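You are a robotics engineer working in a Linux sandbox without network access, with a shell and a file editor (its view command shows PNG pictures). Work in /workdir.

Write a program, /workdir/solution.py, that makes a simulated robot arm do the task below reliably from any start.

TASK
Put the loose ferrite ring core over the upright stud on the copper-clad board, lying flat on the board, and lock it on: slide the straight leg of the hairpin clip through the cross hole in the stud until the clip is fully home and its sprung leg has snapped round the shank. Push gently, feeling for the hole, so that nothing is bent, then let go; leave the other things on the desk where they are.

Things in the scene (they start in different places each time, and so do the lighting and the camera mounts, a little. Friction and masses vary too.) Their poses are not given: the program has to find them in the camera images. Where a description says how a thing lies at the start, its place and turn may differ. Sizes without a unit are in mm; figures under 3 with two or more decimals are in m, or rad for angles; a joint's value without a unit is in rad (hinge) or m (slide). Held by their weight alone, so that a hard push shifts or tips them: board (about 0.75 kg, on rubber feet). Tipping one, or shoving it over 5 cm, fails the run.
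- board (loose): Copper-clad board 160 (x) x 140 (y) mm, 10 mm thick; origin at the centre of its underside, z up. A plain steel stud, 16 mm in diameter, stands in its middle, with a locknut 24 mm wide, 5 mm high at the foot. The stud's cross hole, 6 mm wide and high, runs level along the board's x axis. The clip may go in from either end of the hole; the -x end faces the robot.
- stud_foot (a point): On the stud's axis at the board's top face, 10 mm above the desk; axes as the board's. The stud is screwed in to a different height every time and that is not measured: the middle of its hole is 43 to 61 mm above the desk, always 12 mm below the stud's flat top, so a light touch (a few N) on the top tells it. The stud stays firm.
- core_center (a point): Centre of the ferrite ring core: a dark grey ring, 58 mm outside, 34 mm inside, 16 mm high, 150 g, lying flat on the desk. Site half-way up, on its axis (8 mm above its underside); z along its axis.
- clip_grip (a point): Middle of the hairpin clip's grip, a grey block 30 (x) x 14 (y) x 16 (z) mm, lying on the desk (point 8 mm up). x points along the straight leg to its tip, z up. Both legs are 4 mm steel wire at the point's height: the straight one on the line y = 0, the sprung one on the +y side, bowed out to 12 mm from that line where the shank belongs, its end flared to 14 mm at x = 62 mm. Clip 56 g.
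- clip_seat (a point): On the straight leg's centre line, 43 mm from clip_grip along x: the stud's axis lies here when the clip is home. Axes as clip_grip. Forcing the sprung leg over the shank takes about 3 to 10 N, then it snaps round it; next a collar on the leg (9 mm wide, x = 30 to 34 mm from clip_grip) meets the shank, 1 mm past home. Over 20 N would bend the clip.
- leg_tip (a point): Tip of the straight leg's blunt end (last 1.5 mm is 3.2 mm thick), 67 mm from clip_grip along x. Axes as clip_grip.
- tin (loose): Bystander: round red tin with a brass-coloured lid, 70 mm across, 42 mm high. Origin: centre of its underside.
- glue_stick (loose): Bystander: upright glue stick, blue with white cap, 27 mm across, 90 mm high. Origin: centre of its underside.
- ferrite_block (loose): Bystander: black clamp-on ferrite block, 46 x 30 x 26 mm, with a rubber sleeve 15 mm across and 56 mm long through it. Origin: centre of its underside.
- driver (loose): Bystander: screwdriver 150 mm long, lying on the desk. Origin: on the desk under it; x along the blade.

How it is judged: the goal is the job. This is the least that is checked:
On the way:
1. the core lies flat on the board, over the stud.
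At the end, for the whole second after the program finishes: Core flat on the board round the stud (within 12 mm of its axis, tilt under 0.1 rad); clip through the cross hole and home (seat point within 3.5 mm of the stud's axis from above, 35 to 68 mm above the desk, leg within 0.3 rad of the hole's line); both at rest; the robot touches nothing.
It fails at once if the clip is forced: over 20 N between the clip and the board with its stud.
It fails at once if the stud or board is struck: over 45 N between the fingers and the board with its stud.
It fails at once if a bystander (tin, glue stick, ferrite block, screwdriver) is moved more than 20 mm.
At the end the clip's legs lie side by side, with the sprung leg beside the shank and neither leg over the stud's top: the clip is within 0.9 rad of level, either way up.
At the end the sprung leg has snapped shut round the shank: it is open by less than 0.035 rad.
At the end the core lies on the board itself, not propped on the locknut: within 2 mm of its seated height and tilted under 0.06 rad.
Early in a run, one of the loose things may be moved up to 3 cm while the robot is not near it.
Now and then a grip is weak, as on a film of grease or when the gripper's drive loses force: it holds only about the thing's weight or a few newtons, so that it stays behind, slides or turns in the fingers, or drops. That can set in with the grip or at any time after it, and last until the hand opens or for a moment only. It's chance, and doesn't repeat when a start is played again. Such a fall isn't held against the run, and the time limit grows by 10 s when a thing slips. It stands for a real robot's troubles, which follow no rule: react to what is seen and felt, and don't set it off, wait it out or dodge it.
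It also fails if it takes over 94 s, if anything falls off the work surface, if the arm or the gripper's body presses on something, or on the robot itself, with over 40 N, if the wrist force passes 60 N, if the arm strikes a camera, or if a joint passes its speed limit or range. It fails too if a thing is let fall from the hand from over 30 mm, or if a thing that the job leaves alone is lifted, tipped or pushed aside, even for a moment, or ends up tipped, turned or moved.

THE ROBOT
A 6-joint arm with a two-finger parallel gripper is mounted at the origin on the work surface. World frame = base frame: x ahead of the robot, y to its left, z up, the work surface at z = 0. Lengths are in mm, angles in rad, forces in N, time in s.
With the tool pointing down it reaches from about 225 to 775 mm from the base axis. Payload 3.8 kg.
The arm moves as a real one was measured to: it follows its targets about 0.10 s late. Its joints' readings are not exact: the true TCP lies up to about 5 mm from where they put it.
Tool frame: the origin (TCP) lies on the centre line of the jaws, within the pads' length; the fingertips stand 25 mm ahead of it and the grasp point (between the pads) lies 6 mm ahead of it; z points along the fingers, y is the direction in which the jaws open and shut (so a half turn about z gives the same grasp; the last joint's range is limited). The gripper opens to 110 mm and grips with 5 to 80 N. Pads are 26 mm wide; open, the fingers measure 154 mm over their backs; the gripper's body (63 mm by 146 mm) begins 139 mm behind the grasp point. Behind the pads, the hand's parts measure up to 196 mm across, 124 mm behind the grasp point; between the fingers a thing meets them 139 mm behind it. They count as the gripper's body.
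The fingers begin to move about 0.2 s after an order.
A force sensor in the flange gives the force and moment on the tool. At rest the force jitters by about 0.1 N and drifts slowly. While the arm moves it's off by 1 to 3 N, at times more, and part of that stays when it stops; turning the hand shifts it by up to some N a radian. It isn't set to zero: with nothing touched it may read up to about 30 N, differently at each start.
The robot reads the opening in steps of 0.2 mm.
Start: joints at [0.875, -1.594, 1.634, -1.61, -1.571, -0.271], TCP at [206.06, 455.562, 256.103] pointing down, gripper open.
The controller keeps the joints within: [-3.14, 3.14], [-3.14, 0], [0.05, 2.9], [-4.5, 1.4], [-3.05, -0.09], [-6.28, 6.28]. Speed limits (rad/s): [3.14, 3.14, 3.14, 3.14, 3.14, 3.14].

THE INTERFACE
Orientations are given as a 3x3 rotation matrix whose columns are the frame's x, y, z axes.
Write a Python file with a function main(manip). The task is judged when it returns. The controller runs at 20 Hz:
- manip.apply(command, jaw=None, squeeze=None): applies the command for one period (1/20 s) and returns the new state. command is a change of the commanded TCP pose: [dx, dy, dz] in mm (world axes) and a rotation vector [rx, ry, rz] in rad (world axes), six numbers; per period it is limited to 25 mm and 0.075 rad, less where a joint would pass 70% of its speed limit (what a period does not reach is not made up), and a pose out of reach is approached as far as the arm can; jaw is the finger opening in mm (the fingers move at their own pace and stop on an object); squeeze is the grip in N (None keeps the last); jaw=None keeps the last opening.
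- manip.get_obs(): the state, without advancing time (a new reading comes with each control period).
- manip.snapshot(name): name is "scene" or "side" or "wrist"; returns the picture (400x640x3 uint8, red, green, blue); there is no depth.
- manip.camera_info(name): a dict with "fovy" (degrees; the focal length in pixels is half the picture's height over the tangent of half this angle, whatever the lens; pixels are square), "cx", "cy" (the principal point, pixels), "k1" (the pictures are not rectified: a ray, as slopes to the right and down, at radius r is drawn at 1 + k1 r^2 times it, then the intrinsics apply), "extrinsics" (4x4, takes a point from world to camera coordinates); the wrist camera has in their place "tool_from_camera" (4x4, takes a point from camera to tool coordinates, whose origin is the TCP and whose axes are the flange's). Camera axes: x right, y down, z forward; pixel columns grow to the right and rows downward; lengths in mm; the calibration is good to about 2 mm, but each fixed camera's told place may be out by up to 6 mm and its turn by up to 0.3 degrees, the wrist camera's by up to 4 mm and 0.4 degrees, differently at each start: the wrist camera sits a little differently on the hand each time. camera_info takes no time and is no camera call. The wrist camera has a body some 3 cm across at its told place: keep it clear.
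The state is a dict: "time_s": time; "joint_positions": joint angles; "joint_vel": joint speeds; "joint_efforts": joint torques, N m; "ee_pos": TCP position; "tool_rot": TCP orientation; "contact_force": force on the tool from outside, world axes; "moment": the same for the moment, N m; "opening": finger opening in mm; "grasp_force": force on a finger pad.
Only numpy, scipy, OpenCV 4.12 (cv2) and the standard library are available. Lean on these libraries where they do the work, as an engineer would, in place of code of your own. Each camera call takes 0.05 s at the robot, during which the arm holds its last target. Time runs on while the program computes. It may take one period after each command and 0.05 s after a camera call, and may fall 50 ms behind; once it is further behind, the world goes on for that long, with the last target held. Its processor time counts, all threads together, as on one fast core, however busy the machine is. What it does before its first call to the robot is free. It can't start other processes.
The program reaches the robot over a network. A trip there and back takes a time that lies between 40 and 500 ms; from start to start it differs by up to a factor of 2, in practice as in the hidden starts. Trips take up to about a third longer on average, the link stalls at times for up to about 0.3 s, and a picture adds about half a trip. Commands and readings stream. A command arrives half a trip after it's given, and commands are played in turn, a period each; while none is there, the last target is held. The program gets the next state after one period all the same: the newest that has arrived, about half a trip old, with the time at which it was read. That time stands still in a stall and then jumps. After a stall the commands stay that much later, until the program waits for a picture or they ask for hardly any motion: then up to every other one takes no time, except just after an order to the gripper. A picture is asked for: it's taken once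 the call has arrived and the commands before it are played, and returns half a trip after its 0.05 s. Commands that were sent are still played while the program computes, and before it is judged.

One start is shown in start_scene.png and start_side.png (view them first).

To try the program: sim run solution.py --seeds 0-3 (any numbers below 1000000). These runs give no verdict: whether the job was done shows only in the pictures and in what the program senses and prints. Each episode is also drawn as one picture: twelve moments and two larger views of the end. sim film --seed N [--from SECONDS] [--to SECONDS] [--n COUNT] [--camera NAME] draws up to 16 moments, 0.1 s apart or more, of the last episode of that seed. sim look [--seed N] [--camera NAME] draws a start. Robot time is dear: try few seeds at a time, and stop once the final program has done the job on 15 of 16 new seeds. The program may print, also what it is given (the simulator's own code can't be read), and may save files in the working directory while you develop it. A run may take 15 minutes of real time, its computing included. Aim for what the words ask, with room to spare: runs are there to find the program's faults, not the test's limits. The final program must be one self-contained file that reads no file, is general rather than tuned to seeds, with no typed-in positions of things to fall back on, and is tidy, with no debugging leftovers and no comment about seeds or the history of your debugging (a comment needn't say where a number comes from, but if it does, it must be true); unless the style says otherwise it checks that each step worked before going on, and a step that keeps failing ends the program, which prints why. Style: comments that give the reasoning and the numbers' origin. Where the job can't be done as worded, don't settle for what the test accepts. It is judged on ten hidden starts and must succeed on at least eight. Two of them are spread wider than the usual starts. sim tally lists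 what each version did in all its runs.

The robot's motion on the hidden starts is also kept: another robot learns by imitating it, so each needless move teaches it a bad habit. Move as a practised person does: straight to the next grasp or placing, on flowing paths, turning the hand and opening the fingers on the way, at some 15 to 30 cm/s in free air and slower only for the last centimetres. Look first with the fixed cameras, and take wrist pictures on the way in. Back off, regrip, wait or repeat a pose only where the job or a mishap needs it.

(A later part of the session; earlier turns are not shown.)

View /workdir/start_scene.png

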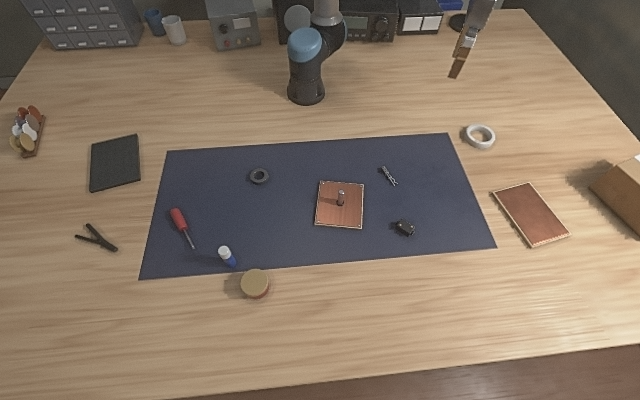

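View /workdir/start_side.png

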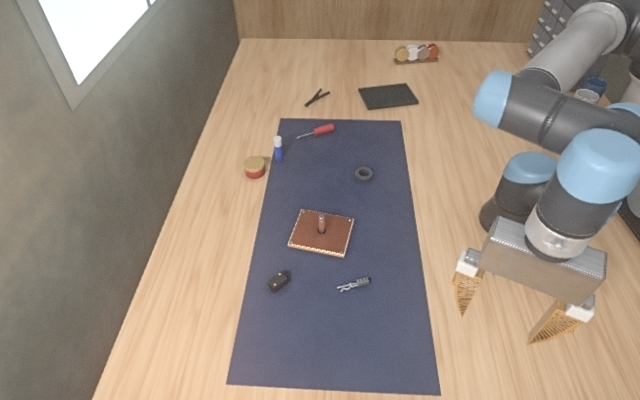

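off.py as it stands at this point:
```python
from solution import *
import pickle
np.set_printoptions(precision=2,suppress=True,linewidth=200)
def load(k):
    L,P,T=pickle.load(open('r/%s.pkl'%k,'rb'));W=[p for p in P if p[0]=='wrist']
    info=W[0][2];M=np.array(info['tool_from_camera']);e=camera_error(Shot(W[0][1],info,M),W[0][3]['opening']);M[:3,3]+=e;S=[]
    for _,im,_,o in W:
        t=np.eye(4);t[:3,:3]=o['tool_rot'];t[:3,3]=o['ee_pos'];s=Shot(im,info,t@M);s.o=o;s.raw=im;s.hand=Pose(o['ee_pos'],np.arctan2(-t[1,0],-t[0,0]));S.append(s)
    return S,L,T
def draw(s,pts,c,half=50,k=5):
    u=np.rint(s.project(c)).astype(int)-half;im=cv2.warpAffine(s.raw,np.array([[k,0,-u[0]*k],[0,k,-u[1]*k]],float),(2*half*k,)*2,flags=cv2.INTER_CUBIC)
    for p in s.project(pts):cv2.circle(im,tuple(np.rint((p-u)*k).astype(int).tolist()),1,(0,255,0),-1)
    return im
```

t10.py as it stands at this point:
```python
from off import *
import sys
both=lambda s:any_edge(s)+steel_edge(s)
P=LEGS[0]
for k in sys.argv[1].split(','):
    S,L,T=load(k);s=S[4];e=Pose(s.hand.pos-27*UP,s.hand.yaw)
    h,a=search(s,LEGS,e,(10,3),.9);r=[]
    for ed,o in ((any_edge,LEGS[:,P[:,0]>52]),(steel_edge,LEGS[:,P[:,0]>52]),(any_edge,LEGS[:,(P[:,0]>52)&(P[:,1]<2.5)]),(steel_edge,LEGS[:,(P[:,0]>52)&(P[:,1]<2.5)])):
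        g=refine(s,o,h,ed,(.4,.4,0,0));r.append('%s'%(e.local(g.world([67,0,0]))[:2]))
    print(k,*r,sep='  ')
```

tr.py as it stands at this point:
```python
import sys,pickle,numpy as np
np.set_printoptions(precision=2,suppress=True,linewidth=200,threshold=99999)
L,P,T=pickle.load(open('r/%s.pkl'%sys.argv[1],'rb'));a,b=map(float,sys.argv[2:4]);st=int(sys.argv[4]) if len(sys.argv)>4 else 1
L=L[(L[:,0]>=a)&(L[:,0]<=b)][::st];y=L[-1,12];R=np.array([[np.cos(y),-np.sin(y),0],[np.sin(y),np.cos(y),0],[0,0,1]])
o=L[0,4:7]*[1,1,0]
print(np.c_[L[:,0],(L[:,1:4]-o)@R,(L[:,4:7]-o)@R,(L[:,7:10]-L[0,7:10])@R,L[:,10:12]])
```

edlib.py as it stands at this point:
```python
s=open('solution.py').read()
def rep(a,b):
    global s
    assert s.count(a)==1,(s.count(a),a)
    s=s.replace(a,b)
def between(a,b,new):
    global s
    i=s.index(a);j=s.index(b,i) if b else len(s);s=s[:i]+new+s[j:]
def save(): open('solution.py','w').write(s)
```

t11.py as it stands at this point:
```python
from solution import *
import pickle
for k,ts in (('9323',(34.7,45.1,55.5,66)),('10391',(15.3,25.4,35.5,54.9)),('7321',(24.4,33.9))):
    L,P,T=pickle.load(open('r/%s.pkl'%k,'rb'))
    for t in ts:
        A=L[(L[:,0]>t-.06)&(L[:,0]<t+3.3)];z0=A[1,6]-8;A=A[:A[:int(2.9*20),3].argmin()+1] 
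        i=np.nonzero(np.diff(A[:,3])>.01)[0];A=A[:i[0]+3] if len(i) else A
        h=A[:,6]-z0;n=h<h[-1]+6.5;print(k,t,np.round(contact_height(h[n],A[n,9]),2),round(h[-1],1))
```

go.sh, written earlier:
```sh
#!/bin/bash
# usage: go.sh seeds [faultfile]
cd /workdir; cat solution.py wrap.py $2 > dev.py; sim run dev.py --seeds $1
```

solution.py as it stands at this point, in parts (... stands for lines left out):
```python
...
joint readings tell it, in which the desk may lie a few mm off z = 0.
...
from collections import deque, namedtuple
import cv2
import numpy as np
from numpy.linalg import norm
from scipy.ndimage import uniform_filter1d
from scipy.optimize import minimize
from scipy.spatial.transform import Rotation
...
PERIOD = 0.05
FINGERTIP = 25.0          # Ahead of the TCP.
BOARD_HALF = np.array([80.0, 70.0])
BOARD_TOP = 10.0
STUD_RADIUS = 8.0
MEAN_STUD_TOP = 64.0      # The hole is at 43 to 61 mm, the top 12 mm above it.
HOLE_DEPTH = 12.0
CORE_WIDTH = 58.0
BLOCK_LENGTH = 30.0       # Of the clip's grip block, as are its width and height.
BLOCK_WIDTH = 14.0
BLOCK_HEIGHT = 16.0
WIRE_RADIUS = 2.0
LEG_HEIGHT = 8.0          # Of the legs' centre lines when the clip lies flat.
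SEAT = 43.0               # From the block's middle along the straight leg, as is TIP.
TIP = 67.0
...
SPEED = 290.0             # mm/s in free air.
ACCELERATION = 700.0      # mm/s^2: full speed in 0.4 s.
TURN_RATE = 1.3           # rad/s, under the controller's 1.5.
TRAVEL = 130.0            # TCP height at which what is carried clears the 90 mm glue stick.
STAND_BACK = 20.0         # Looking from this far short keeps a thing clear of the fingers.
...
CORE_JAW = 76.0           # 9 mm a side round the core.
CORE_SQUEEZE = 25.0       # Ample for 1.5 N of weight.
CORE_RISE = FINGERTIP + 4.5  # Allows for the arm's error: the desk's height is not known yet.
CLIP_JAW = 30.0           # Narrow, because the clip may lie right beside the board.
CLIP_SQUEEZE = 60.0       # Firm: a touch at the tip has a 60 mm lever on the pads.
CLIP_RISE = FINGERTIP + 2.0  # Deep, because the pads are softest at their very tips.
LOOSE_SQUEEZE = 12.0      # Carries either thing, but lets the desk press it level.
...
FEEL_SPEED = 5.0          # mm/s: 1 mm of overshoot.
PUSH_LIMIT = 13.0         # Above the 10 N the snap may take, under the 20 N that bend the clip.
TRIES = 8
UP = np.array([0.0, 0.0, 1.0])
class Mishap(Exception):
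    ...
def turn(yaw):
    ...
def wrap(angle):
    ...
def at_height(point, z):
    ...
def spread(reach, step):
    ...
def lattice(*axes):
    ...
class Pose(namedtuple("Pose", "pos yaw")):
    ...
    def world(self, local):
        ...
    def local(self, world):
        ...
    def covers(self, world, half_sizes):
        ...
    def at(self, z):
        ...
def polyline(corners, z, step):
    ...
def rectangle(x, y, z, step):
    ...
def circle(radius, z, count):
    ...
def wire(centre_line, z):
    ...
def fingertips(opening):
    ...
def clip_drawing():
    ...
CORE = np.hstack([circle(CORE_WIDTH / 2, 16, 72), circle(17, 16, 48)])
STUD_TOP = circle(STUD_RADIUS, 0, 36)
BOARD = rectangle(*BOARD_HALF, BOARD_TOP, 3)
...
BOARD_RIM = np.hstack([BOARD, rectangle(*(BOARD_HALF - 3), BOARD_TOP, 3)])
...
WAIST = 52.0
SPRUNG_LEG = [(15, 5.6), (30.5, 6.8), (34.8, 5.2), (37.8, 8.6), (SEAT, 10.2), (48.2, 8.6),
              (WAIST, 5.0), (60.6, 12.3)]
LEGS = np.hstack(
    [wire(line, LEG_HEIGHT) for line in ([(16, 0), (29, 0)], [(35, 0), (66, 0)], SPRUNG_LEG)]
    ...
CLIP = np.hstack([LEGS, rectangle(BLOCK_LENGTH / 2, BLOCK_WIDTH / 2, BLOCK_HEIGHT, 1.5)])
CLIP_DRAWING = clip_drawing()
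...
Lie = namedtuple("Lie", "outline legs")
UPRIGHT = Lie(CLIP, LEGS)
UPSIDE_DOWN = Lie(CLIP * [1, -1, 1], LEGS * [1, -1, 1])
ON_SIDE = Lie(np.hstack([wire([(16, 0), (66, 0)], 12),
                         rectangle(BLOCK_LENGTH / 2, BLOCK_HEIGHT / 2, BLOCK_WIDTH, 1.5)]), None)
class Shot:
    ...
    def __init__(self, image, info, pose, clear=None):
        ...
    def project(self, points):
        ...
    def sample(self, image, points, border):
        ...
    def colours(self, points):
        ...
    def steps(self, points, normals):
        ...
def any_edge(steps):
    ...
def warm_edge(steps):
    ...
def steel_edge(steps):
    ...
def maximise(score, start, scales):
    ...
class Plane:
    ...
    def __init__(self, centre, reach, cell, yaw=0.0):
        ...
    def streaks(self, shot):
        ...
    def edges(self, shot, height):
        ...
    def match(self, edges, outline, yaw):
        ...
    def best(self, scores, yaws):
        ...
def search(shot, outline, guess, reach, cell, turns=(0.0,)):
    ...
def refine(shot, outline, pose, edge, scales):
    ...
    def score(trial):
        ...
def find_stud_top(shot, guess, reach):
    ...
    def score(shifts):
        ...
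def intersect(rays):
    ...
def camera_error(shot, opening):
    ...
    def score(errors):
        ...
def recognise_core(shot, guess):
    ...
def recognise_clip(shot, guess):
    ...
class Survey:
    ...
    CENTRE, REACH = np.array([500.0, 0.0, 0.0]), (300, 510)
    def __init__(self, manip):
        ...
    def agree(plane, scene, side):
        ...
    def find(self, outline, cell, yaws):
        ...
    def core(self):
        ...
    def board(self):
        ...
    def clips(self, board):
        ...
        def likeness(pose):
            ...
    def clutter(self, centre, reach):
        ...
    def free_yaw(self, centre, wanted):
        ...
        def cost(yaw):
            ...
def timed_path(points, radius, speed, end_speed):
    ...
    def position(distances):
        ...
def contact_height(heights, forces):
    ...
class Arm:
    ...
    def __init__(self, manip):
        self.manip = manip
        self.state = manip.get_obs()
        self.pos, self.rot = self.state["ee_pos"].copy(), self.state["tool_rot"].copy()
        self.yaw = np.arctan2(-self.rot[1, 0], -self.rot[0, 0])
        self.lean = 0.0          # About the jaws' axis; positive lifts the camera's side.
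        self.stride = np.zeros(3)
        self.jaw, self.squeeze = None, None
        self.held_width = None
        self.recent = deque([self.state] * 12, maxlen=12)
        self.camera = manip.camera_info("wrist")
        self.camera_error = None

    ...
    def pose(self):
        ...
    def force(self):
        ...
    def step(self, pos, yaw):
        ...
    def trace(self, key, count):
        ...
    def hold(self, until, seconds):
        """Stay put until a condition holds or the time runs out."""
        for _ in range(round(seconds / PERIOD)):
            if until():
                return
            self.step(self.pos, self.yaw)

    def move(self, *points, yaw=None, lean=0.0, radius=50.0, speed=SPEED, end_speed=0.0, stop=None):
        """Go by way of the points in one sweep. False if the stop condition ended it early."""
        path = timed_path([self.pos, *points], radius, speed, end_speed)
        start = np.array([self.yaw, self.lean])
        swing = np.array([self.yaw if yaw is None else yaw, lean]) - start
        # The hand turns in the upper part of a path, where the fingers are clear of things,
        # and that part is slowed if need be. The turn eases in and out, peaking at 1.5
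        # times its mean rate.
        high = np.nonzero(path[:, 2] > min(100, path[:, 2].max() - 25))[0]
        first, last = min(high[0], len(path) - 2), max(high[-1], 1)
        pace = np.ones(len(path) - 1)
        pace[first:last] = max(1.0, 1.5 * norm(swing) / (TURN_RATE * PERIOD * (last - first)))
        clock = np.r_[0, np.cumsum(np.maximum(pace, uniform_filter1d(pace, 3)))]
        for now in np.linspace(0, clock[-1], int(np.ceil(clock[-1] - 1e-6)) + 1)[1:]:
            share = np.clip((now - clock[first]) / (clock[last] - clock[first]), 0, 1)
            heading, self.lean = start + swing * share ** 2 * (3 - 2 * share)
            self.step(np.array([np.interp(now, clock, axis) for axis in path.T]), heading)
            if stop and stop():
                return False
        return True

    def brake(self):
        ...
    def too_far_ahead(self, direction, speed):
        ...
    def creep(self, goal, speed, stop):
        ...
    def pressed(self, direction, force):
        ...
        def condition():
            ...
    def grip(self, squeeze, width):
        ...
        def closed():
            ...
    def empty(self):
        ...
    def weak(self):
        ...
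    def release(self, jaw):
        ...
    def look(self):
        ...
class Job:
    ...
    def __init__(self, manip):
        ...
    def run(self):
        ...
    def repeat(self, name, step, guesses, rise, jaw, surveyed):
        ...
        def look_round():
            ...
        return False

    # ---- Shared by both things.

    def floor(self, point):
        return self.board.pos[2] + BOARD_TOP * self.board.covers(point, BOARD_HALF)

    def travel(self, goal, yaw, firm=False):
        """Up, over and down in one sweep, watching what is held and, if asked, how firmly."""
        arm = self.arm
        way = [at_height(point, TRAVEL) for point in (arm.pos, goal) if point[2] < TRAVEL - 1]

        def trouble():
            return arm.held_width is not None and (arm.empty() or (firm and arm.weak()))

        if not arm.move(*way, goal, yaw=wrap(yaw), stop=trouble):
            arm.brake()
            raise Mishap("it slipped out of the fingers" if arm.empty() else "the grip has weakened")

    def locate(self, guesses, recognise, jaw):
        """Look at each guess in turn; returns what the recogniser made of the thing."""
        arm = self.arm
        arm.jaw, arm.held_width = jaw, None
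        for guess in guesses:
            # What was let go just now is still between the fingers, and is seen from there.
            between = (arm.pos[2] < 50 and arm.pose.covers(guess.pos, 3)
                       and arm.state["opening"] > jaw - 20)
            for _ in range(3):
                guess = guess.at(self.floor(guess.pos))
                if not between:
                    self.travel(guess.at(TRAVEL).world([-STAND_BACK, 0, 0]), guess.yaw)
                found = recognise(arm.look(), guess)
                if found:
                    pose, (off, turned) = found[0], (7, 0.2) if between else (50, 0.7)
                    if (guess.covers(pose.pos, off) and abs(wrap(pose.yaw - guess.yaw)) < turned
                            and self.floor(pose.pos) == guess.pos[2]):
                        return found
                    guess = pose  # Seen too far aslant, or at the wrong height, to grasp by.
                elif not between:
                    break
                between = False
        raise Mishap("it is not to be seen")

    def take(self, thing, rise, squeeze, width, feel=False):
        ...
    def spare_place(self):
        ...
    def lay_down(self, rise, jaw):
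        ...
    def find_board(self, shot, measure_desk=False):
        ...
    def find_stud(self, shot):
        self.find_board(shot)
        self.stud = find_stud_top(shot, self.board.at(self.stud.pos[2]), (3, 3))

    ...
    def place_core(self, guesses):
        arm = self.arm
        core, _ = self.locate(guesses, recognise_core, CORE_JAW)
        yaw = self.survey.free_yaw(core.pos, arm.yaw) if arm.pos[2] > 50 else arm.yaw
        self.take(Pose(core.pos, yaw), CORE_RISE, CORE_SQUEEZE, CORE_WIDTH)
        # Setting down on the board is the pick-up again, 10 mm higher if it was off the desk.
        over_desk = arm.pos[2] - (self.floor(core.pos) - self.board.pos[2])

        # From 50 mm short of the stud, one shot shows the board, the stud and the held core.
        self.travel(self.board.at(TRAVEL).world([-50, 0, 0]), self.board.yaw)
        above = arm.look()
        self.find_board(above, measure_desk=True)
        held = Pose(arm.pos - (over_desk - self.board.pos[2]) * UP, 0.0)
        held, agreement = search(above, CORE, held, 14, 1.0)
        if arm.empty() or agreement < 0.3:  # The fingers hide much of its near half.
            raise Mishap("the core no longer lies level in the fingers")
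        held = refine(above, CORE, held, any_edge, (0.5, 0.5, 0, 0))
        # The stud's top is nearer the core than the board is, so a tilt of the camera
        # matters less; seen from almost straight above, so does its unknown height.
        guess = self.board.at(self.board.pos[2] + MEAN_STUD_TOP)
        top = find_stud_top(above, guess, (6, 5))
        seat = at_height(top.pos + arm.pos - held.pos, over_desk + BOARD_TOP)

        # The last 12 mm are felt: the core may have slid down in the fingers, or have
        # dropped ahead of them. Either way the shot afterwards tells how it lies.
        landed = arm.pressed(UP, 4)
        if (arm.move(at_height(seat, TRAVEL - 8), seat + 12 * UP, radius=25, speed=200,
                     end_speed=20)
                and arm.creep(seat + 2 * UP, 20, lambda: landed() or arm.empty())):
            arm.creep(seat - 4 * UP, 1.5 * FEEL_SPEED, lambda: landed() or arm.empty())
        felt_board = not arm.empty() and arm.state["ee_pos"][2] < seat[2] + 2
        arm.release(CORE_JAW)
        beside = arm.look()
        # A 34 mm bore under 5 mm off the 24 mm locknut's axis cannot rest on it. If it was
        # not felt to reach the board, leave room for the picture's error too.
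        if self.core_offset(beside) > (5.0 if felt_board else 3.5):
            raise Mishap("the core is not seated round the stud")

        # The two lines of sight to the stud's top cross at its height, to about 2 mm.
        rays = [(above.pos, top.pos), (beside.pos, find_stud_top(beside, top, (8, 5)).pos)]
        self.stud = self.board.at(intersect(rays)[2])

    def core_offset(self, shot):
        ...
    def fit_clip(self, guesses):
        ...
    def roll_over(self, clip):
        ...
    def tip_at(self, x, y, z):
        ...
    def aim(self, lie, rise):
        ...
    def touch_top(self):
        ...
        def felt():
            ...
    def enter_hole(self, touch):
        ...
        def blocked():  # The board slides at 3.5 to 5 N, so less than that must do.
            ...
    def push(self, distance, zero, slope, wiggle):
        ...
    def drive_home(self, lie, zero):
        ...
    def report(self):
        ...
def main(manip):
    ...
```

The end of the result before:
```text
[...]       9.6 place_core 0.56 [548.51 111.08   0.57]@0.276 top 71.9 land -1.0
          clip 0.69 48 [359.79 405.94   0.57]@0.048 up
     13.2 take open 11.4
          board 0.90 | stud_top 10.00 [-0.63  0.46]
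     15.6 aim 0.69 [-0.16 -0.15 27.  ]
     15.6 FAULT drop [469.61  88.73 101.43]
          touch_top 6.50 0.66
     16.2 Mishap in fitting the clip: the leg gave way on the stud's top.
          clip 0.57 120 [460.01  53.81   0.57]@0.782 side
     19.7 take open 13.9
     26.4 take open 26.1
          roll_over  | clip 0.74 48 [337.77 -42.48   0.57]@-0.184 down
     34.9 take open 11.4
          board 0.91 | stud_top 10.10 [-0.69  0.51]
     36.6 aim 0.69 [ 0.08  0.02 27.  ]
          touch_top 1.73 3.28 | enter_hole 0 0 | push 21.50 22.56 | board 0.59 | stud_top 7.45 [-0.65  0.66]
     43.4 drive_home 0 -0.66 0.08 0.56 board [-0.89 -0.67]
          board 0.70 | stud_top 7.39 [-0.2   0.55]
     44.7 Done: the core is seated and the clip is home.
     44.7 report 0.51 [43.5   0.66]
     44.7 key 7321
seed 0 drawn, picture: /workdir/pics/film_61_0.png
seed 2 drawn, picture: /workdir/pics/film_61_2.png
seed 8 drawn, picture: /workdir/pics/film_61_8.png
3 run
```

```bash
cd /workdir && cat t9.py; cat > t10.py <<'E'
from off import *
import sys
rows=[]
for k in sys.argv[1:]:
    S,L,T=load(k);r=[]
    for s in S[-2:]:
        ee=s.o['ee_pos']; last=S[-2].hand
        c=last.world([43,0,-19])
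        r.append(draw(s,np.array([c]),c,45,6))
    rows.append(np.hstack(r))
cv2.imwrite('pics/m.png',np.vstack(rows)[...,::-1])
E
python3 t10.py 9518 7362 7321; python3 tr.py 9518 26.3 31 2
```

View /workdir/pics/m.png

```text
from off import *
import sys
I=[]
for k in sys.argv[1].split(','):
    S,L,T=load(k);s=S[-3];e=Pose(s.hand.pos-27*UP,s.hand.yaw)
    h,a=search(s,LEGS,e,(10,3),.9);h=refine(s,LEGS,h,any_edge,(.4,.4,0,.01));print(h.local(s.hand.pos),h.yaw-s.hand.yaw)
    I.append(np.vstack([draw(s,h.world(LEGS[0]),h.world([55,0,8]),50,5)[:,30:-30],draw(S[-2],np.zeros((0,3)),S[-2].hand.world([40,0,-19]),50,5)[:,30:-30],draw(S[-1],np.zeros((0,3)),S[-1].hand.world([28,0,-69]),42,6)[:,32:-32]]))
cv2.imwrite('pics/m.png',np.hstack(I)[...,::-1])
[[26.3   2.1  -0.01 80.52  0.    0.   80.5   0.    0.    0.   11.19 59.99]
 [26.4   3.7  -0.01 80.52  0.89  0.   80.47 -0.24 -0.53  0.53 11.19 59.99]
 [26.5   5.3  -0.01 80.52  2.38 -0.   80.5  -0.5  -0.26  0.93 11.19 59.99]
 [26.6   6.9  -0.01 80.52  3.98  0.   80.48 -0.48 -0.47  0.61 11.19 59.99]
 [26.7   8.5  -0.01 80.52  5.59  0.   80.5  -0.53  0.1   0.25 11.19 59.99]
 [26.8   9.5  -0.01 80.52  7.17 -0.01 80.47  0.01 -0.39  0.59 11.19 59.99]
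 [26.9  10.5  -0.01 80.52  8.58 -0.02 80.47 -0.26 -0.53  0.41 11.19 59.99]
 [26.92 11.5  -0.01 80.52  8.77 -0.   80.48 -0.15 -0.16  0.28 11.19 59.99]
 [26.92 12.5  -0.01 80.52  8.77 -0.   80.48 -0.15 -0.16  0.28 11.19 59.99]
 [27.2  13.5  -0.01 80.52 10.43 -0.02 80.47  0.06  0.08  0.32 13.9   0.72]
 [27.3  14.5  -0.01 80.52 10.81 -0.01 80.47  0.39  0.25 -0.24 13.9   0.61]
 [27.4  15.5  -0.01 80.52 11.74 -0.01 80.5   0.18  0.18  0.46 13.9   0.63]
 [27.5  16.5  -0.01 80.52 12.7  -0.04 80.46 -0.52  0.28  0.85 13.9   0.91]
 [27.6  17.5  -0.01 80.52 13.65 -0.06 80.45 -1.12 -0.21  0.8  13.9   1.32]
 [27.7  18.5  -0.01 80.52 14.63 -0.09 80.41 -1.03 -0.61  0.33 13.9   1.44]
 [27.8  19.5  -0.01 80.52 15.59 -0.1  80.39 -1.99 -0.73  0.7  13.9   1.5 ]
 [27.89 20.   -0.01 81.23 16.36 -0.06 80.32 -2.73 -0.5   0.67 13.9   1.58]
 [28.   20.   -0.01 81.23 17.51 -0.1  80.36 -1.49 -0.9   0.71 13.9   1.63]
 [28.1  20.4  -0.01 79.81 18.53 -0.11 80.36 -2.12 -0.53  0.96 13.9   1.68]
 [28.2  20.8  -0.01 79.81 19.18 -0.08 80.35 -3.82 -0.33  0.05 13.9   1.77]
 [28.3  21.5  -0.01 81.23 19.46 -0.03 80.98 -3.92 -0.01  0.88 13.9   1.82]
 [28.4  21.9  -0.01 81.23 19.63 -0.   80.45 -3.83 -0.07  1.18 13.9   1.85]
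 [28.5  22.3  -0.01 79.81 19.92 -0.03 79.5  -3.69 -0.42  0.7  13.9   1.87]
 [28.6  22.7  -0.01 79.81 20.48 -0.03 79.99 -3.2   0.09  0.03 13.9   1.88]
 [28.7  23.4  -0.01 81.23 21.08 -0.01 80.95 -3.41  0.3   1.06 13.9   1.93]
 [28.8  23.8  -0.01 81.23 21.52 -0.02 80.44 -3.39  0.17  0.98 13.9   1.96]
 [28.9  24.2  -0.01 79.81 21.9  -0.04 79.54 -3.24 -0.47  0.89 13.9   1.96]
 [29.   24.6  -0.01 79.81 22.66 -0.1  80.13 -0.73 -0.62  0.99 13.9   1.95]
 [29.09 25.6  -0.01 80.52 23.37 -0.11 81.11 -0.03 -0.92  0.69 13.9   1.96]
 [29.2  26.6  -0.01 80.52 23.94 -0.1  80.7   0.58 -1.36  0.79 13.9   1.95]
 [29.3  27.6  -0.01 80.52 24.36 -0.13 79.82  1.07 -1.02  0.26 13.9   1.94]
 [29.4  28.6  -0.01 80.52 25.04 -0.15 80.23  0.91 -1.14  0.51 13.9   1.95]
 [29.5  29.6  -0.01 80.52 25.97 -0.1  80.5  -0.01 -0.53  0.59 13.9   1.99]
 [29.6  30.6  -0.01 80.52 26.83 -0.1  80.46 -0.52 -0.77 -0.03 13.9   2.02]
 [29.7  31.6  -0.01 80.52 27.88 -0.1  80.5   0.96 -0.55 -0.31 13.9   2.01]
 [29.8  32.5  -0.01 80.52 28.88 -0.1  80.5  -0.39 -0.14  0.58 13.9   1.98]
 [29.9  32.5  -0.01 80.52 29.87 -0.08 80.49 -0.27 -0.01  0.12 13.9   1.8 ]
 [30.   32.5  -0.01 80.52 30.87 -0.06 80.49 -0.14  0.05  0.4  13.9   1.29]
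 [30.48 32.5  -0.01 80.52 32.25 -0.11 80.36 -1.59 -0.46  0.97 13.9   1.99]
 [30.58 32.5  -0.01 80.52 32.26 -0.12 80.35 -1.7  -0.59  0.77 13.9   1.99]
 [30.68 32.5  -0.01 80.52 32.22 -0.1  80.34 -1.61 -0.54  1.05 13.9   1.99]
 [30.78 32.5  -0.01 80.52 32.43 -0.01 80.47  0.1   0.54  1.58 23.35  0.  ]
 [30.88 32.5  -0.01 83.83 32.49  0.01 80.53  0.1   0.23  1.71 29.14  0.  ]
 [30.98 32.5  -0.01 93.75 32.39 -0.03 81.13  0.23  0.1   0.81 29.91  0.  ]]
```

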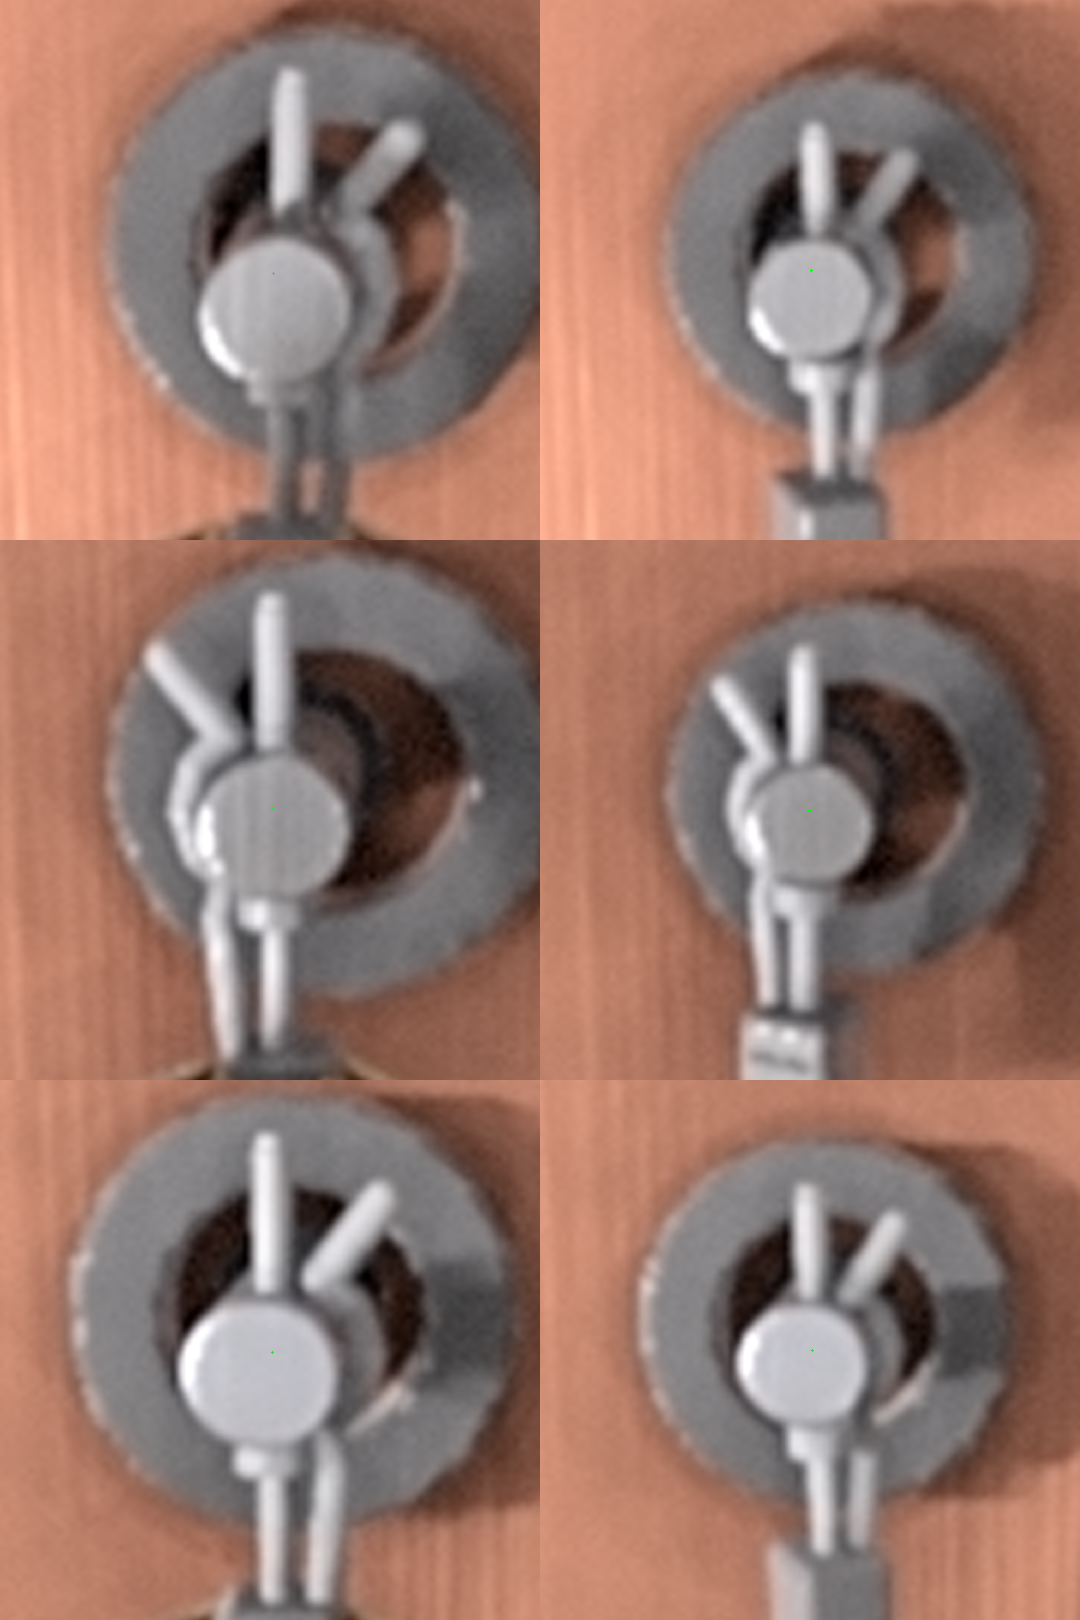

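```bash
cd /workdir && cat > ed.py <<'E'
from edlib import *
rep("self.stud = find_stud_top(shot, self.board.at(self.stud.pos[2]), (3, 3))","self.stud = find_stud_top(shot, self.board.at(self.stud.pos[2]), (1.6, 1.6))")
save()
E
python3 ed.py; ./go.sh 12-15
```

```text
seed 12: ran (24.12 s, 0.76 s of it while the program computed)
  peaks (forces smoothed over 0.04 s; joint_speed as a share of its limit): {'wrist_N': 4.13, 'joint_speed': 0.27}
  printed:
          camera_error [ 2.72 -1.41  1.44] | core 0.93 [403.82 319.     0.  ]@-0.300
      4.1 take open 54.4
          board 0.76 | stud_top 7.30 [-0.04 -0.83] | board 0.54 | core_offset 0.66 [-0.2   1.75] | stud_top 9.06 [ 0.73 -1.74]
      8.5 place_core 0.50 [561.38 116.72   2.72]@-0.270 top 62.4 land -1.0
          clip 0.74 48 [ 423.6  -237.5     2.72]@-0.451 up
     12.3 take open 8.9
          board 0.87 | stud_top 10.06 [-0.1  -0.41]
     14.9 aim 0.71 [ 0.6   0.17 27.  ]
          touch_top 1.95 0.73 | enter_hole 0 0 | push 21.50 21.68 | board 0.58 | stud_top 7.13 [ 0.37 -1.04]
     21.5 drive_home 0 0.08 0.60 0.60 board [-0.75  1.57]
          board 0.69 | stud_top 6.20 [ 0.28 -1.08]
     22.8 Done: the core is seated and the clip is home.
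     22.8 report 0.49 [43.59 -1.33]
     22.8 key 5568
seed 13: ran (25.94 s, 0.75 s of it while the program computed)
  peaks (forces smoothed over 0.04 s; joint_speed as a share of its limit): {'wrist_N': 15.39, 'joint_speed': 0.51}
  printed:
          camera_error [0.38 1.48 0.95] | core 0.89 [ 596.19 -204.34    0.  ]@-0.200
      5.7 take open 55.2
          board 0.73 | stud_top 7.20 [-0.03 -0.58] | board 0.55 | core_offset 0.65 [1.14 1.44] | stud_top 7.74 [ 1.75 -1.38]
     10.8 place_core 0.58 [616.64 158.7    2.14]@-0.197 top 59.0 land -1.4
          clip 0.75 48 [574.84 288.27   2.14]@-0.750 up
     14.1 take open 11.4
          board 0.86 | stud_top 9.67 [-0.7  -0.15]
     15.9 aim 0.70 [ 0.16 -0.12 27.  ]
          touch_top -0.17 3.58 | enter_hole 0 0 | push 21.50 21.84 | board 0.60 | stud_top 6.63 [ 0.17 -0.59]
     23.0 drive_home 0 0.18 0.16 0.61 board [-1.01  1.57]
          board 0.70 | stud_top 6.02 [ 0.13 -0.32]
     24.6 Done: the core is seated and the clip is home.
     24.6 report 0.44 [43.67 -1.61]
     24.6 key 10258
seed 14: ran (22.17 s, 0.75 s of it while the program computed)
  peaks (forces smoothed over 0.04 s; joint_speed as a share of its limit): {'wrist_N': 13.4, 'joint_speed': 0.2}
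  printed:
          camera_error [-0.04  0.12 -0.68] | core 0.93 [436.3  392.85   0.  ]@0.300
      3.6 take open 55.4
          board 0.71 | stud_top 6.34 [-0.79 -0.07] | board 0.55 | core_offset 0.67 [0.69 1.65] | stud_top 8.45 [-1.84 -0.82]
      8.4 place_core 0.53 [588.05  54.74   2.76]@0.343 top 69.0 land -1.0
          clip 0.71 48 [559.74 -89.78   2.76]@0.140 up
     11.3 take open 11.4
          board 0.91 | stud_top 9.30 [-0.78 -0.15]
     12.9 aim 0.73 [ 0.76 -0.19 27.  ]
          touch_top -0.29 3.41 | enter_hole 0 0 | push 21.50 21.50 | board 0.59 | stud_top 6.31 [ 0.1  -0.84]
     19.6 drive_home 0 0.31 0.76 0.59 board [-0.81  1.27]
          board 0.69 | stud_top 5.51 [-0.21 -0.72]
     20.8 Done: the core is seated and the clip is home.
     20.8 report 0.46 [43.5 -1.4]
     20.8 key 10852
seed 15: ran (25.28 s, 0.76 s of it while the program computed)
  peaks (forces smoothed over 0.04 s; joint_speed as a share of its limit): {'wrist_N': 15.5, 'joint_speed': 0.39}
  printed:
          camera_error [ 0.1  -4.68  1.43] | core 0.92 [ 367.83 -237.34    0.  ]@-0.400
      6.2 take open 55.0
          board 0.70 | stud_top 7.46 [ 0.18 -0.34] | board 0.55 | core_offset 0.64 [0.06 2.36] | stud_top 9.18 [-0.35 -1.72]
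     11.2 place_core 0.63 [577.86  95.73   2.34]@-0.391 top 64.7 land -0.6
          clip 0.74 48 [389.17 294.48   2.34]@0.126 up
     14.7 take open 11.4
          board 0.89 | stud_top 9.44 [ 0.26 -0.49]
     16.7 aim 0.67 [ 0.04 -0.03 27.  ]
          touch_top 3.06 3.52 | enter_hole 0 0 | push 21.50 21.93 | board 0.59 | stud_top 7.62 [ 0.45 -0.66]
     22.6 drive_home 0 0.07 0.04 0.58 board [-1.    1.36]
          board 0.70 | stud_top 7.03 [ 0.36 -0.73]
     23.9 Done: the core is seated and the clip is home.
     23.9 report 0.46 [44.   -1.09]
     23.9 key 13197
seed 12 drawn, picture: /workdir/pics/film_65_12.png
seed 13 drawn, picture: /workdir/pics/film_65_13.png
seed 14 drawn, picture: /workdir/pics/film_65_14.png
seed 15 drawn, picture: /workdir/pics/film_65_15.png
4 run
```

```bash
cd /workdir && cat > t11.py <<'E'
from off import *
import re,sys
for k in sys.argv[1:]:
    S,L,T=load(k);t=[x for x in T if 'place_core' in x][-1]
    p=np.array(re.search(r'\[(.*?)\]',t).group(1).split(),float);yaw=float(re.search(r'@(\S+)',t).group(1));b=Pose(p,yaw);o=[]
    for s in (S[2],S[-3],S[-1]):
        B,a=search(s,BOARD,b,48,3.,spread(.25,.05));B=refine(s,BOARD_RIM,B,warm_edge,(1,1,0,.01))
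        c,a=search(s,CORE,Pose(B.pos+10*UP,0.),12,1.);c=refine(s,CORE,c,any_edge,(.5,.5,0,0));o.append(B.local(c.pos)[:2])
    print(k,*o)
E
python3 t11.py 5568 10258 10852 13197 9518 7362 7321
```

View /workdir/pics/film_65_13.png

```text
5568 [-0.23  1.65] [-0.24  1.69] [-0.97  1.97]
10258 [1.09 1.49] [-0.06 -4.88] [ 0.13 -4.11]
10852 [0.65 1.65] [0.38 3.06] [0.42 3.16]
13197 [0.05 2.36] [ 0.75 -4.47] [ 0.72 -4.93]
9518 [-1.01  2.88] [-0.75 -4.06] [-0.51 -3.09]
7362 [1.14 2.26] [-0.58 -4.66] [-0.78 -5.19]
7321 [-0.69  2.11] [-0.29  0.69] [0.55 0.45]
```

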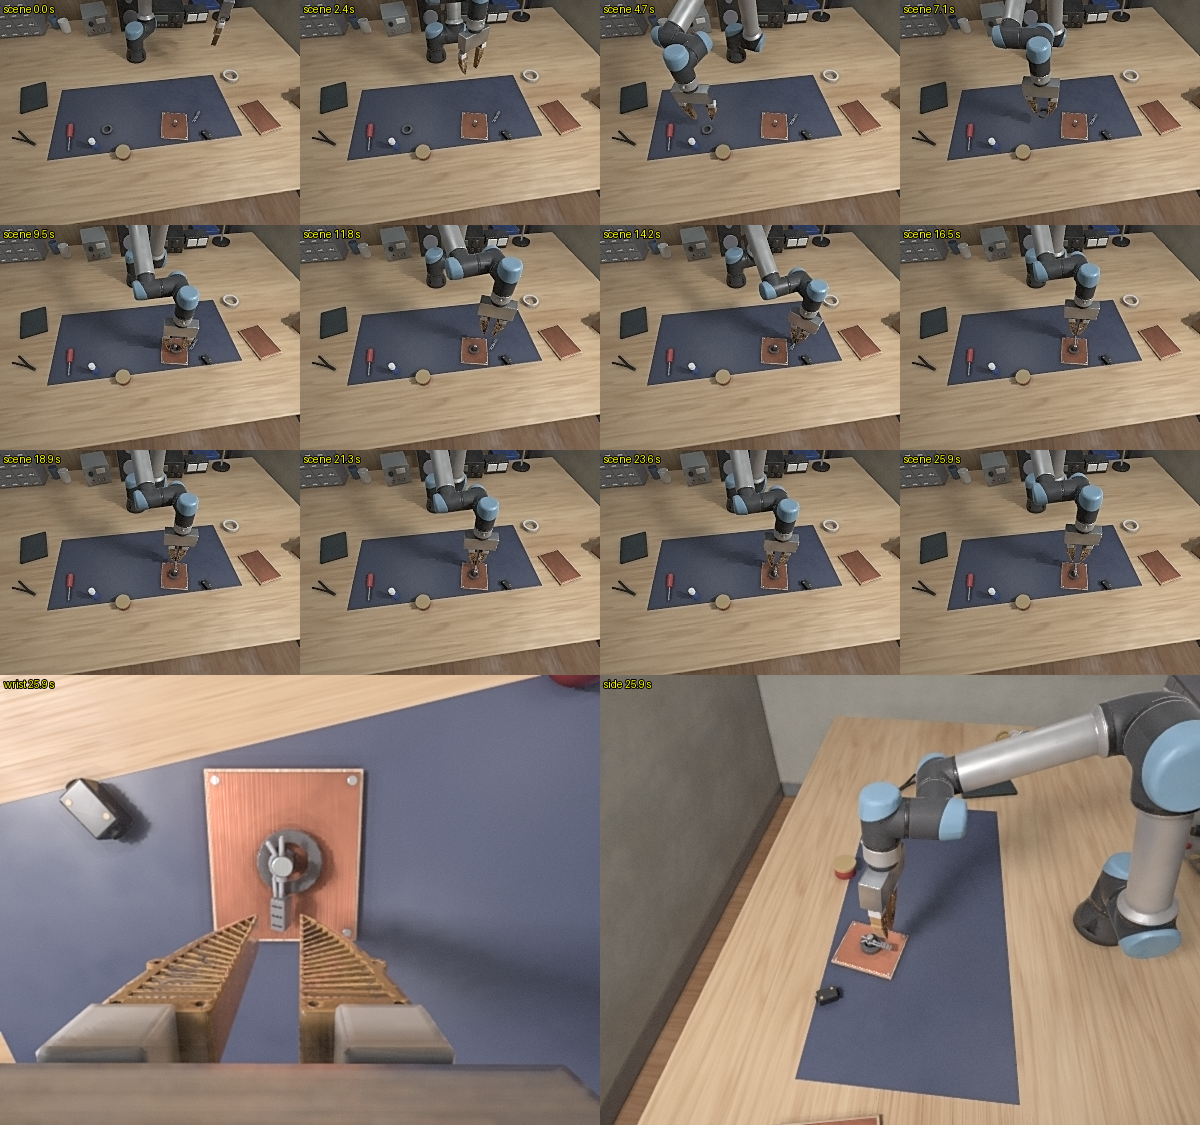

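```bash
cd /workdir && cat > t12.py <<'E'
from off import *
import re,sys
I=[]
for k in sys.argv[1:]:
    S,L,T=load(k);t=[x for x in T if 'place_core' in x][-1]
    p=np.array(re.search(r'\[(.*?)\]',t).group(1).split(),float);yaw=float(re.search(r'@(\S+)',t).group(1));b=Pose(p,yaw);top=float(re.search(r'top (\S+)',t).group(1))
    s=S[1];H=s.hand
    B,a=search(s,BOARD,b,48,3.,spread(.25,.05));B=refine(s,BOARD_RIM,B,warm_edge,(1,1,2,.01))
    h=Pose(H.pos-(29.5-B.pos[2])*UP,0.);h,a=search(s,CORE,h,14,1.);h=refine(s,CORE,h,any_edge,(.5,.5,0,0))
    tp=find_stud_top(s,B.at(B.pos[2]+64),(6,5));s2=S[2]
    B2,a=search(s2,BOARD,b,48,3.,spread(.25,.05));B2=refine(s2,BOARD_RIM,B2,warm_edge,(1,1,0,.01))
    c,a=search(s2,CORE,Pose(B2.pos+10*UP,0.),12,1.);c=refine(s2,CORE,c,any_edge,(.5,.5,0,0))
    print(k,'held',H.local(h.pos),'top-board',B.local(tp.pos)[:2],top,'b2-b',B.local(B2.pos)[:2],'core in hand after',s2.hand.local(c.pos)[:2],'cam',H.local(s.pos))
    I.append(np.vstack([draw(s,h.world(CORE[0]),h.world([0,0,16]),70,3),draw(s2,c.world(CORE[0]),c.world([0,0,16]),70,3)]))
cv2.imwrite('pics/m.png',np.hstack(I[:4])[...,::-1])
E
python3 t12.py 5568 10258 10852 13197 9518 7362 7321
```

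View /workdir/pics/m.png

```text
5568 held [  0.91  -1.11 -26.84] top-board [-0.11 -0.83] 62.4 b2-b [ 0.1  -1.85] core in hand after [ 0.71 -0.4 ] cam [ 70.08 -17.96 194.33]
10258 held [ -0.01  -0.8  -27.42] top-board [-0.02 -0.53] 59.0 b2-b [-0.44 -1.29] core in hand after [ 0.65 -0.06] cam [ 72.4  -15.08 194.83]
10852 held [ -0.08  -0.78 -26.74] top-board [-0.81 -0.07] 69.0 b2-b [-0.71 -1.18] core in hand after [ 0.62 -0.25] cam [ 72.85 -16.49 196.44]
13197 held [  1.61  -1.13 -26.86] top-board [ 0.29 -0.38] 64.7 b2-b [ 0.7  -1.75] core in hand after [ 1.9  -0.25] cam [ 72.69 -21.23 194.34]
9518 held [  0.34  -0.44 -26.54] top-board [-1.   -0.17] 68.8 b2-b [ 0.26 -2.43] core in hand after [0.45 0.18] cam [ 75.09 -16.55 196.2 ]
7362 held [  0.72  -1.   -26.32] top-board [-0.58  0.62] 66.5 b2-b [ 0.22 -1.06] core in hand after [ 2.54 -0.37] cam [ 75.53 -16.77 198.49]
7321 held [ -0.5   -0.62 -28.96] top-board [-1.22  1.36] 71.9 b2-b [-0.41 -0.56] core in hand after [-0.29 -0.28] cam [ 73.47 -18.59 195.12]
```

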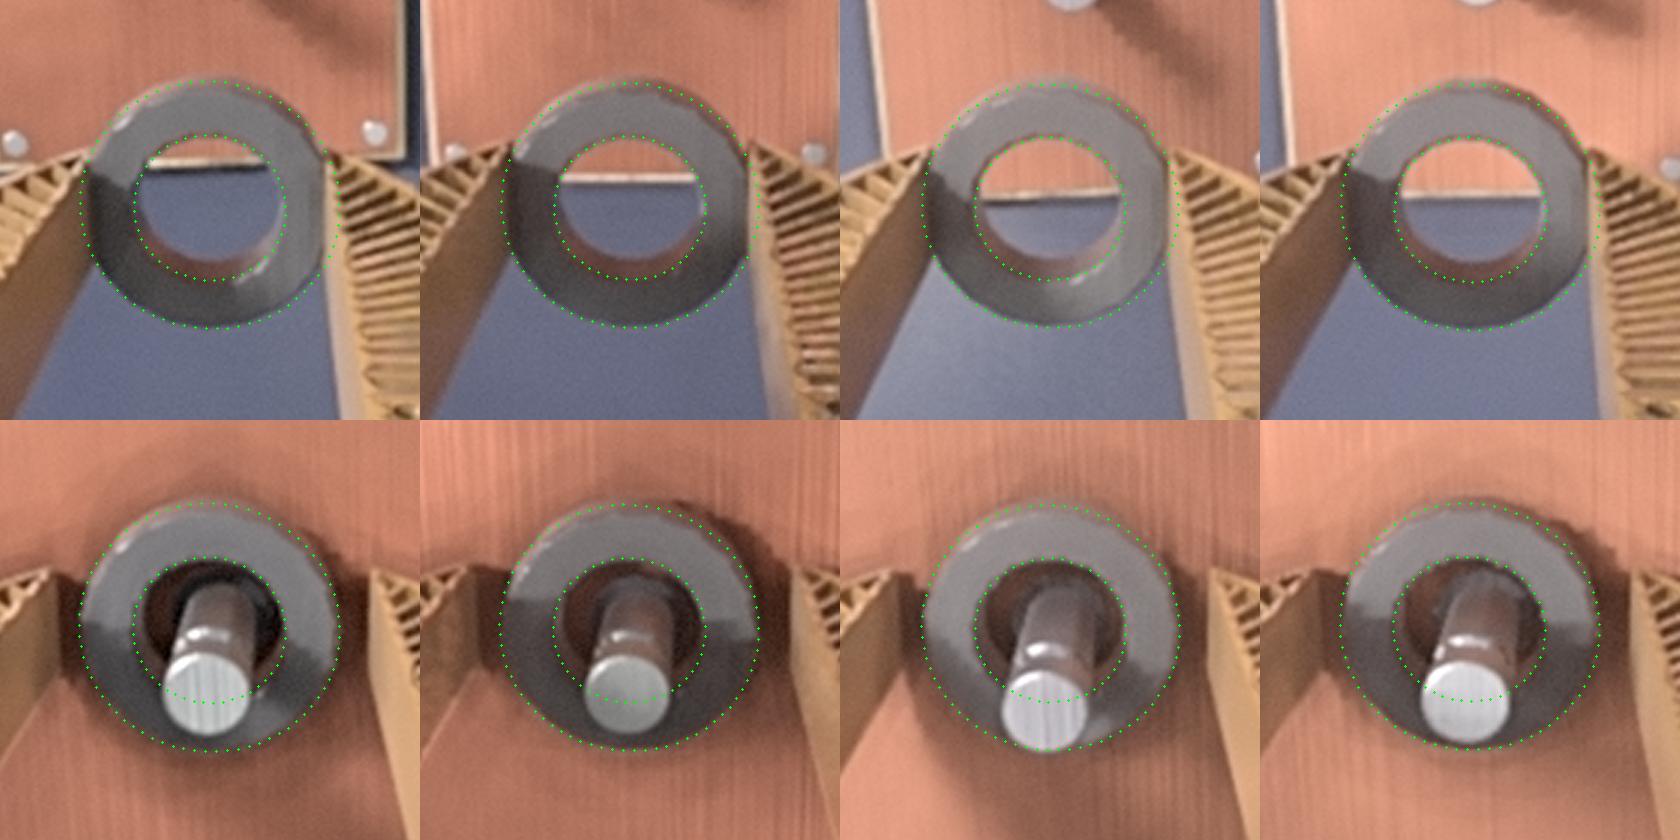

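```bash
cd /workdir && cat > ed.py <<'E'
from edlib import *
rep('''        held = refine(above, CORE, held, any_edge, (0.5, 0.5, 0, 0))
''','''        # Sideways the pads centre it; along them it lies as it was grasped.
        ahead = arm.pose.local(refine(above, CORE, held, any_edge, (0.5, 0.5, 0, 0)).pos)[0]
''')
rep('''        seat = at_height(top.pos + arm.pos - held.pos, over_desk + BOARD_TOP)
''','''        seat = Pose(top.pos, arm.yaw).at(over_desk + BOARD_TOP).world([-ahead, 0, 0])
''')
rep("        self.jaw, self.squeeze = None, None\n","        self.jaw, self.squeeze = self.state[\"opening\"], None\n")
rep('''    def move(self, *points, yaw=None, lean=0.0, radius=50.0, speed=SPEED, end_speed=0.0, stop=None):
''','''    def move(self, *points, yaw=None, lean=0.0, jaw=None, radius=50.0, speed=SPEED, end_speed=0.0,
             stop=None):
''')
rep('''        # The hand turns in the upper part of a path, where the fingers are clear of things,
        # and that part is slowed if need be. The turn eases in and out, peaking at 1.5
        # times its mean rate.
''','''        # The hand turns and the jaws are set in the upper part of a path, where the fingers
        # are clear of things, and that part is slowed if need be. The turn eases in and out,
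        # peaking at 1.5 times its mean rate.
''')
rep('''            heading, self.lean = start + swing * share ** 2 * (3 - 2 * share)
''','''            heading, self.lean = start + swing * share ** 2 * (3 - 2 * share)
            if jaw is not None and share > 0:
                self.jaw = jaw
''')
rep("def travel(self, goal, yaw, firm=False):","def travel(self, goal, yaw, jaw=None, firm=False):")
rep("yaw=wrap(yaw), stop=trouble):","yaw=wrap(yaw), jaw=jaw, stop=trouble):")
rep('''        arm.jaw, arm.held_width = jaw, None
        for guess''','''        arm.jaw, arm.held_width = max(jaw, arm.jaw), None  # Open at once; narrow once clear.
        for guess''')
rep("world([-STAND_BACK, 0, 0]), guess.yaw)","world([-STAND_BACK, 0, 0]), guess.yaw, jaw)")
save()
E
python3 ed.py; ./go.sh 16-19 | tee o.txt; python3 t11.py $(grep -o 'key [0-9]*' o.txt | cut -d' ' -f2)
```

```text
seed 16: ran (24.26 s, 0.62 s of it while the program computed)
  peaks (forces smoothed over 0.04 s; joint_speed as a share of its limit): {'wrist_N': 17.51, 'joint_speed': 0.41}
  printed:
          camera_error [-2.08 -1.26  0.82] | core 0.91 [404.21 417.68   0.  ]@-0.850
      4.9 take open 55.0
          board 0.72 | stud_top 6.12 [-0.4   0.15] | board 0.54 | core_offset 0.66 [0.43 1.4 ] | stud_top 9.55 [-1.37 -0.91]
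     10.2 place_core 0.57 [568.08  60.88   2.35]@-0.117 top 67.9 land -1.4
          clip 0.76 48 [540.71 -41.83   2.35]@-0.075 up
     13.1 take open 11.4
          board 0.91 | stud_top 9.56 [-0.43 -0.06]
     14.8 aim 0.70 [ 0.58 -0.01 27.  ]
          touch_top 0.28 3.81 | enter_hole 0 0 | push 21.50 22.16 | board 0.59 | stud_top 6.46 [ 0.26 -0.59]
     21.4 drive_home 0 0.38 0.58 0.61 board [-1.54  1.68]
          board 0.70 | stud_top 5.55 [ 0.05 -0.62]
     22.9 Done: the core is seated and the clip is home.
     22.9 report 0.47 [42.53 -1.19]
     22.9 key 11060
seed 17: ran (24.55 s, 0.63 s of it while the program computed)
  peaks (forces smoothed over 0.04 s; joint_speed as a share of its limit): {'wrist_N': 17.32, 'joint_speed': 0.22}
  printed:
          camera_error [ 2.54 -1.37  0.71] | core 0.88 [445.49 253.22   0.  ]@-0.100
      4.2 take open 54.4
          board 0.75 | stud_top 6.98 [-0.5  -0.63] | board 0.55 | core_offset 0.62 [ 0.7  -0.14] | stud_top 8.03 [ 1.93 -0.84]
      8.8 place_core 0.49 [600.38  89.35   3.41]@-0.101 top 59.4 land -1.0
          clip 0.73 48 [ 439.88 -247.34    3.41]@-0.744 up
     12.7 take open 11.2
          board 0.85 | stud_top 9.50 [-0.54  0.01]
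     15.3 aim 0.68 [ 0.46  0.13 27.  ]
          touch_top 2.00 2.76 | enter_hole 0 0 | push 21.50 21.50 | board 0.59 | stud_top 5.53 [-0.63 -0.22]
     21.7 drive_home 0 -0.69 0.46 0.48 board [0.19 0.94]
          board 0.69 | stud_top 3.94 [-0.69 -0.54]
     23.2 Done: the core is seated and the clip is home.
     23.2 report 0.47 [41.97 -1.47]
     23.2 key 12143
seed 18: ran (23.81 s, 0.69 s of it while the program computed)
  peaks (forces smoothed over 0.04 s; joint_speed as a share of its limit): {'wrist_N': 15.95, 'joint_speed': 0.44}
  printed:
          camera_error [-2.21 -0.4   2.  ] | core 0.92 [407.67 339.91   0.  ]@-0.400
      4.4 take open 55.4
          board 0.72 | stud_top 6.55 [-1.27  0.32] | board 0.56 | core_offset 0.60 [-0.59  1.35] | stud_top 4.85 [-3.14 -1.02]
      8.9 place_core 0.56 [554.39  86.63   1.43]@-0.358 top 72.4 land -1.0
          clip 0.70 48 [ 424.65 -239.35    1.43]@0.439 up
     12.7 take open 11.4
          board 0.93 | stud_top 10.00 [-0.37 -0.03]
     15.1 aim 0.68 [ 1.22 -0.12 27.  ]
          touch_top 2.40 3.24 | enter_hole 0 0 | push 21.50 21.50 | board 0.61 | stud_top 5.84 [ 0.  -0.8]
     21.2 drive_home 0 0.38 1.22 0.56 board [-0.87  1.42]
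          board 0.72 | stud_top 5.17 [-0.48 -0.6 ]
     22.5 Done: the core is seated and the clip is home.
     22.5 report 0.47 [42.46 -1.74]
     22.5 key 8402
seed 19: ran (24.28 s, 0.64 s of it while the program computed)
  peaks (forces smoothed over 0.04 s; joint_speed as a share of its limit): {'wrist_N': 14.5, 'joint_speed': 0.28}
  printed:
          camera_error [-0.4  -3.12 -2.08] | core 0.89 [539.34 329.51   0.  ]@-0.400
      4.2 take open 55.4
          board 0.63 | stud_top 4.57 [0.81 0.38] | board 0.54 | core_offset 0.52 [2.02 0.88] | stud_top 7.93 [-0.83 -2.06]
      8.4 place_core 0.61 [527.32 105.91   2.69]@-0.380 top 64.8 land -1.4
          clip 0.69 48 [ 600.92 -162.8     2.69]@-0.294 up
     11.8 take open 11.4
          board 0.89 | stud_top 9.22 [-0.94 -0.73]
     14.1 aim 0.64 [ 1.69  0.29 27.  ]
          touch_top -2.30 2.50 | enter_hole 0 0 | push 21.50 23.70 | board 0.58 | stud_top 5.80 [-0.2 -0.9]
     21.6 drive_home 0 0.71 1.69 0.55 board [-3.42  2.27]
          board 0.69 | stud_top 5.08 [-0.13 -1.15]
     22.9 Done: the core is seated and the clip is home.
     22.9 report 0.52 [43.95 -2.75]
     22.9 key 10266
seed 16 drawn, picture: /workdir/pics/film_69_16.png
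seed 17 drawn, picture: /workdir/pics/film_69_17.png
seed 18 drawn, picture: /workdir/pics/film_69_18.png
seed 19 drawn, picture: /workdir/pics/film_69_19.png
4 run
11060 [0.45 1.42] [0.51 1.49] [0.54 0.97]
12143 [ 0.62 -0.13] [0.52 0.26] [0.69 0.1 ]
8402 [-0.61  1.3 ] [-0.69  2.04] [-0.54  2.11]
10266 [1.98 0.91] [1.8  1.55] [3.08 1.54]
```

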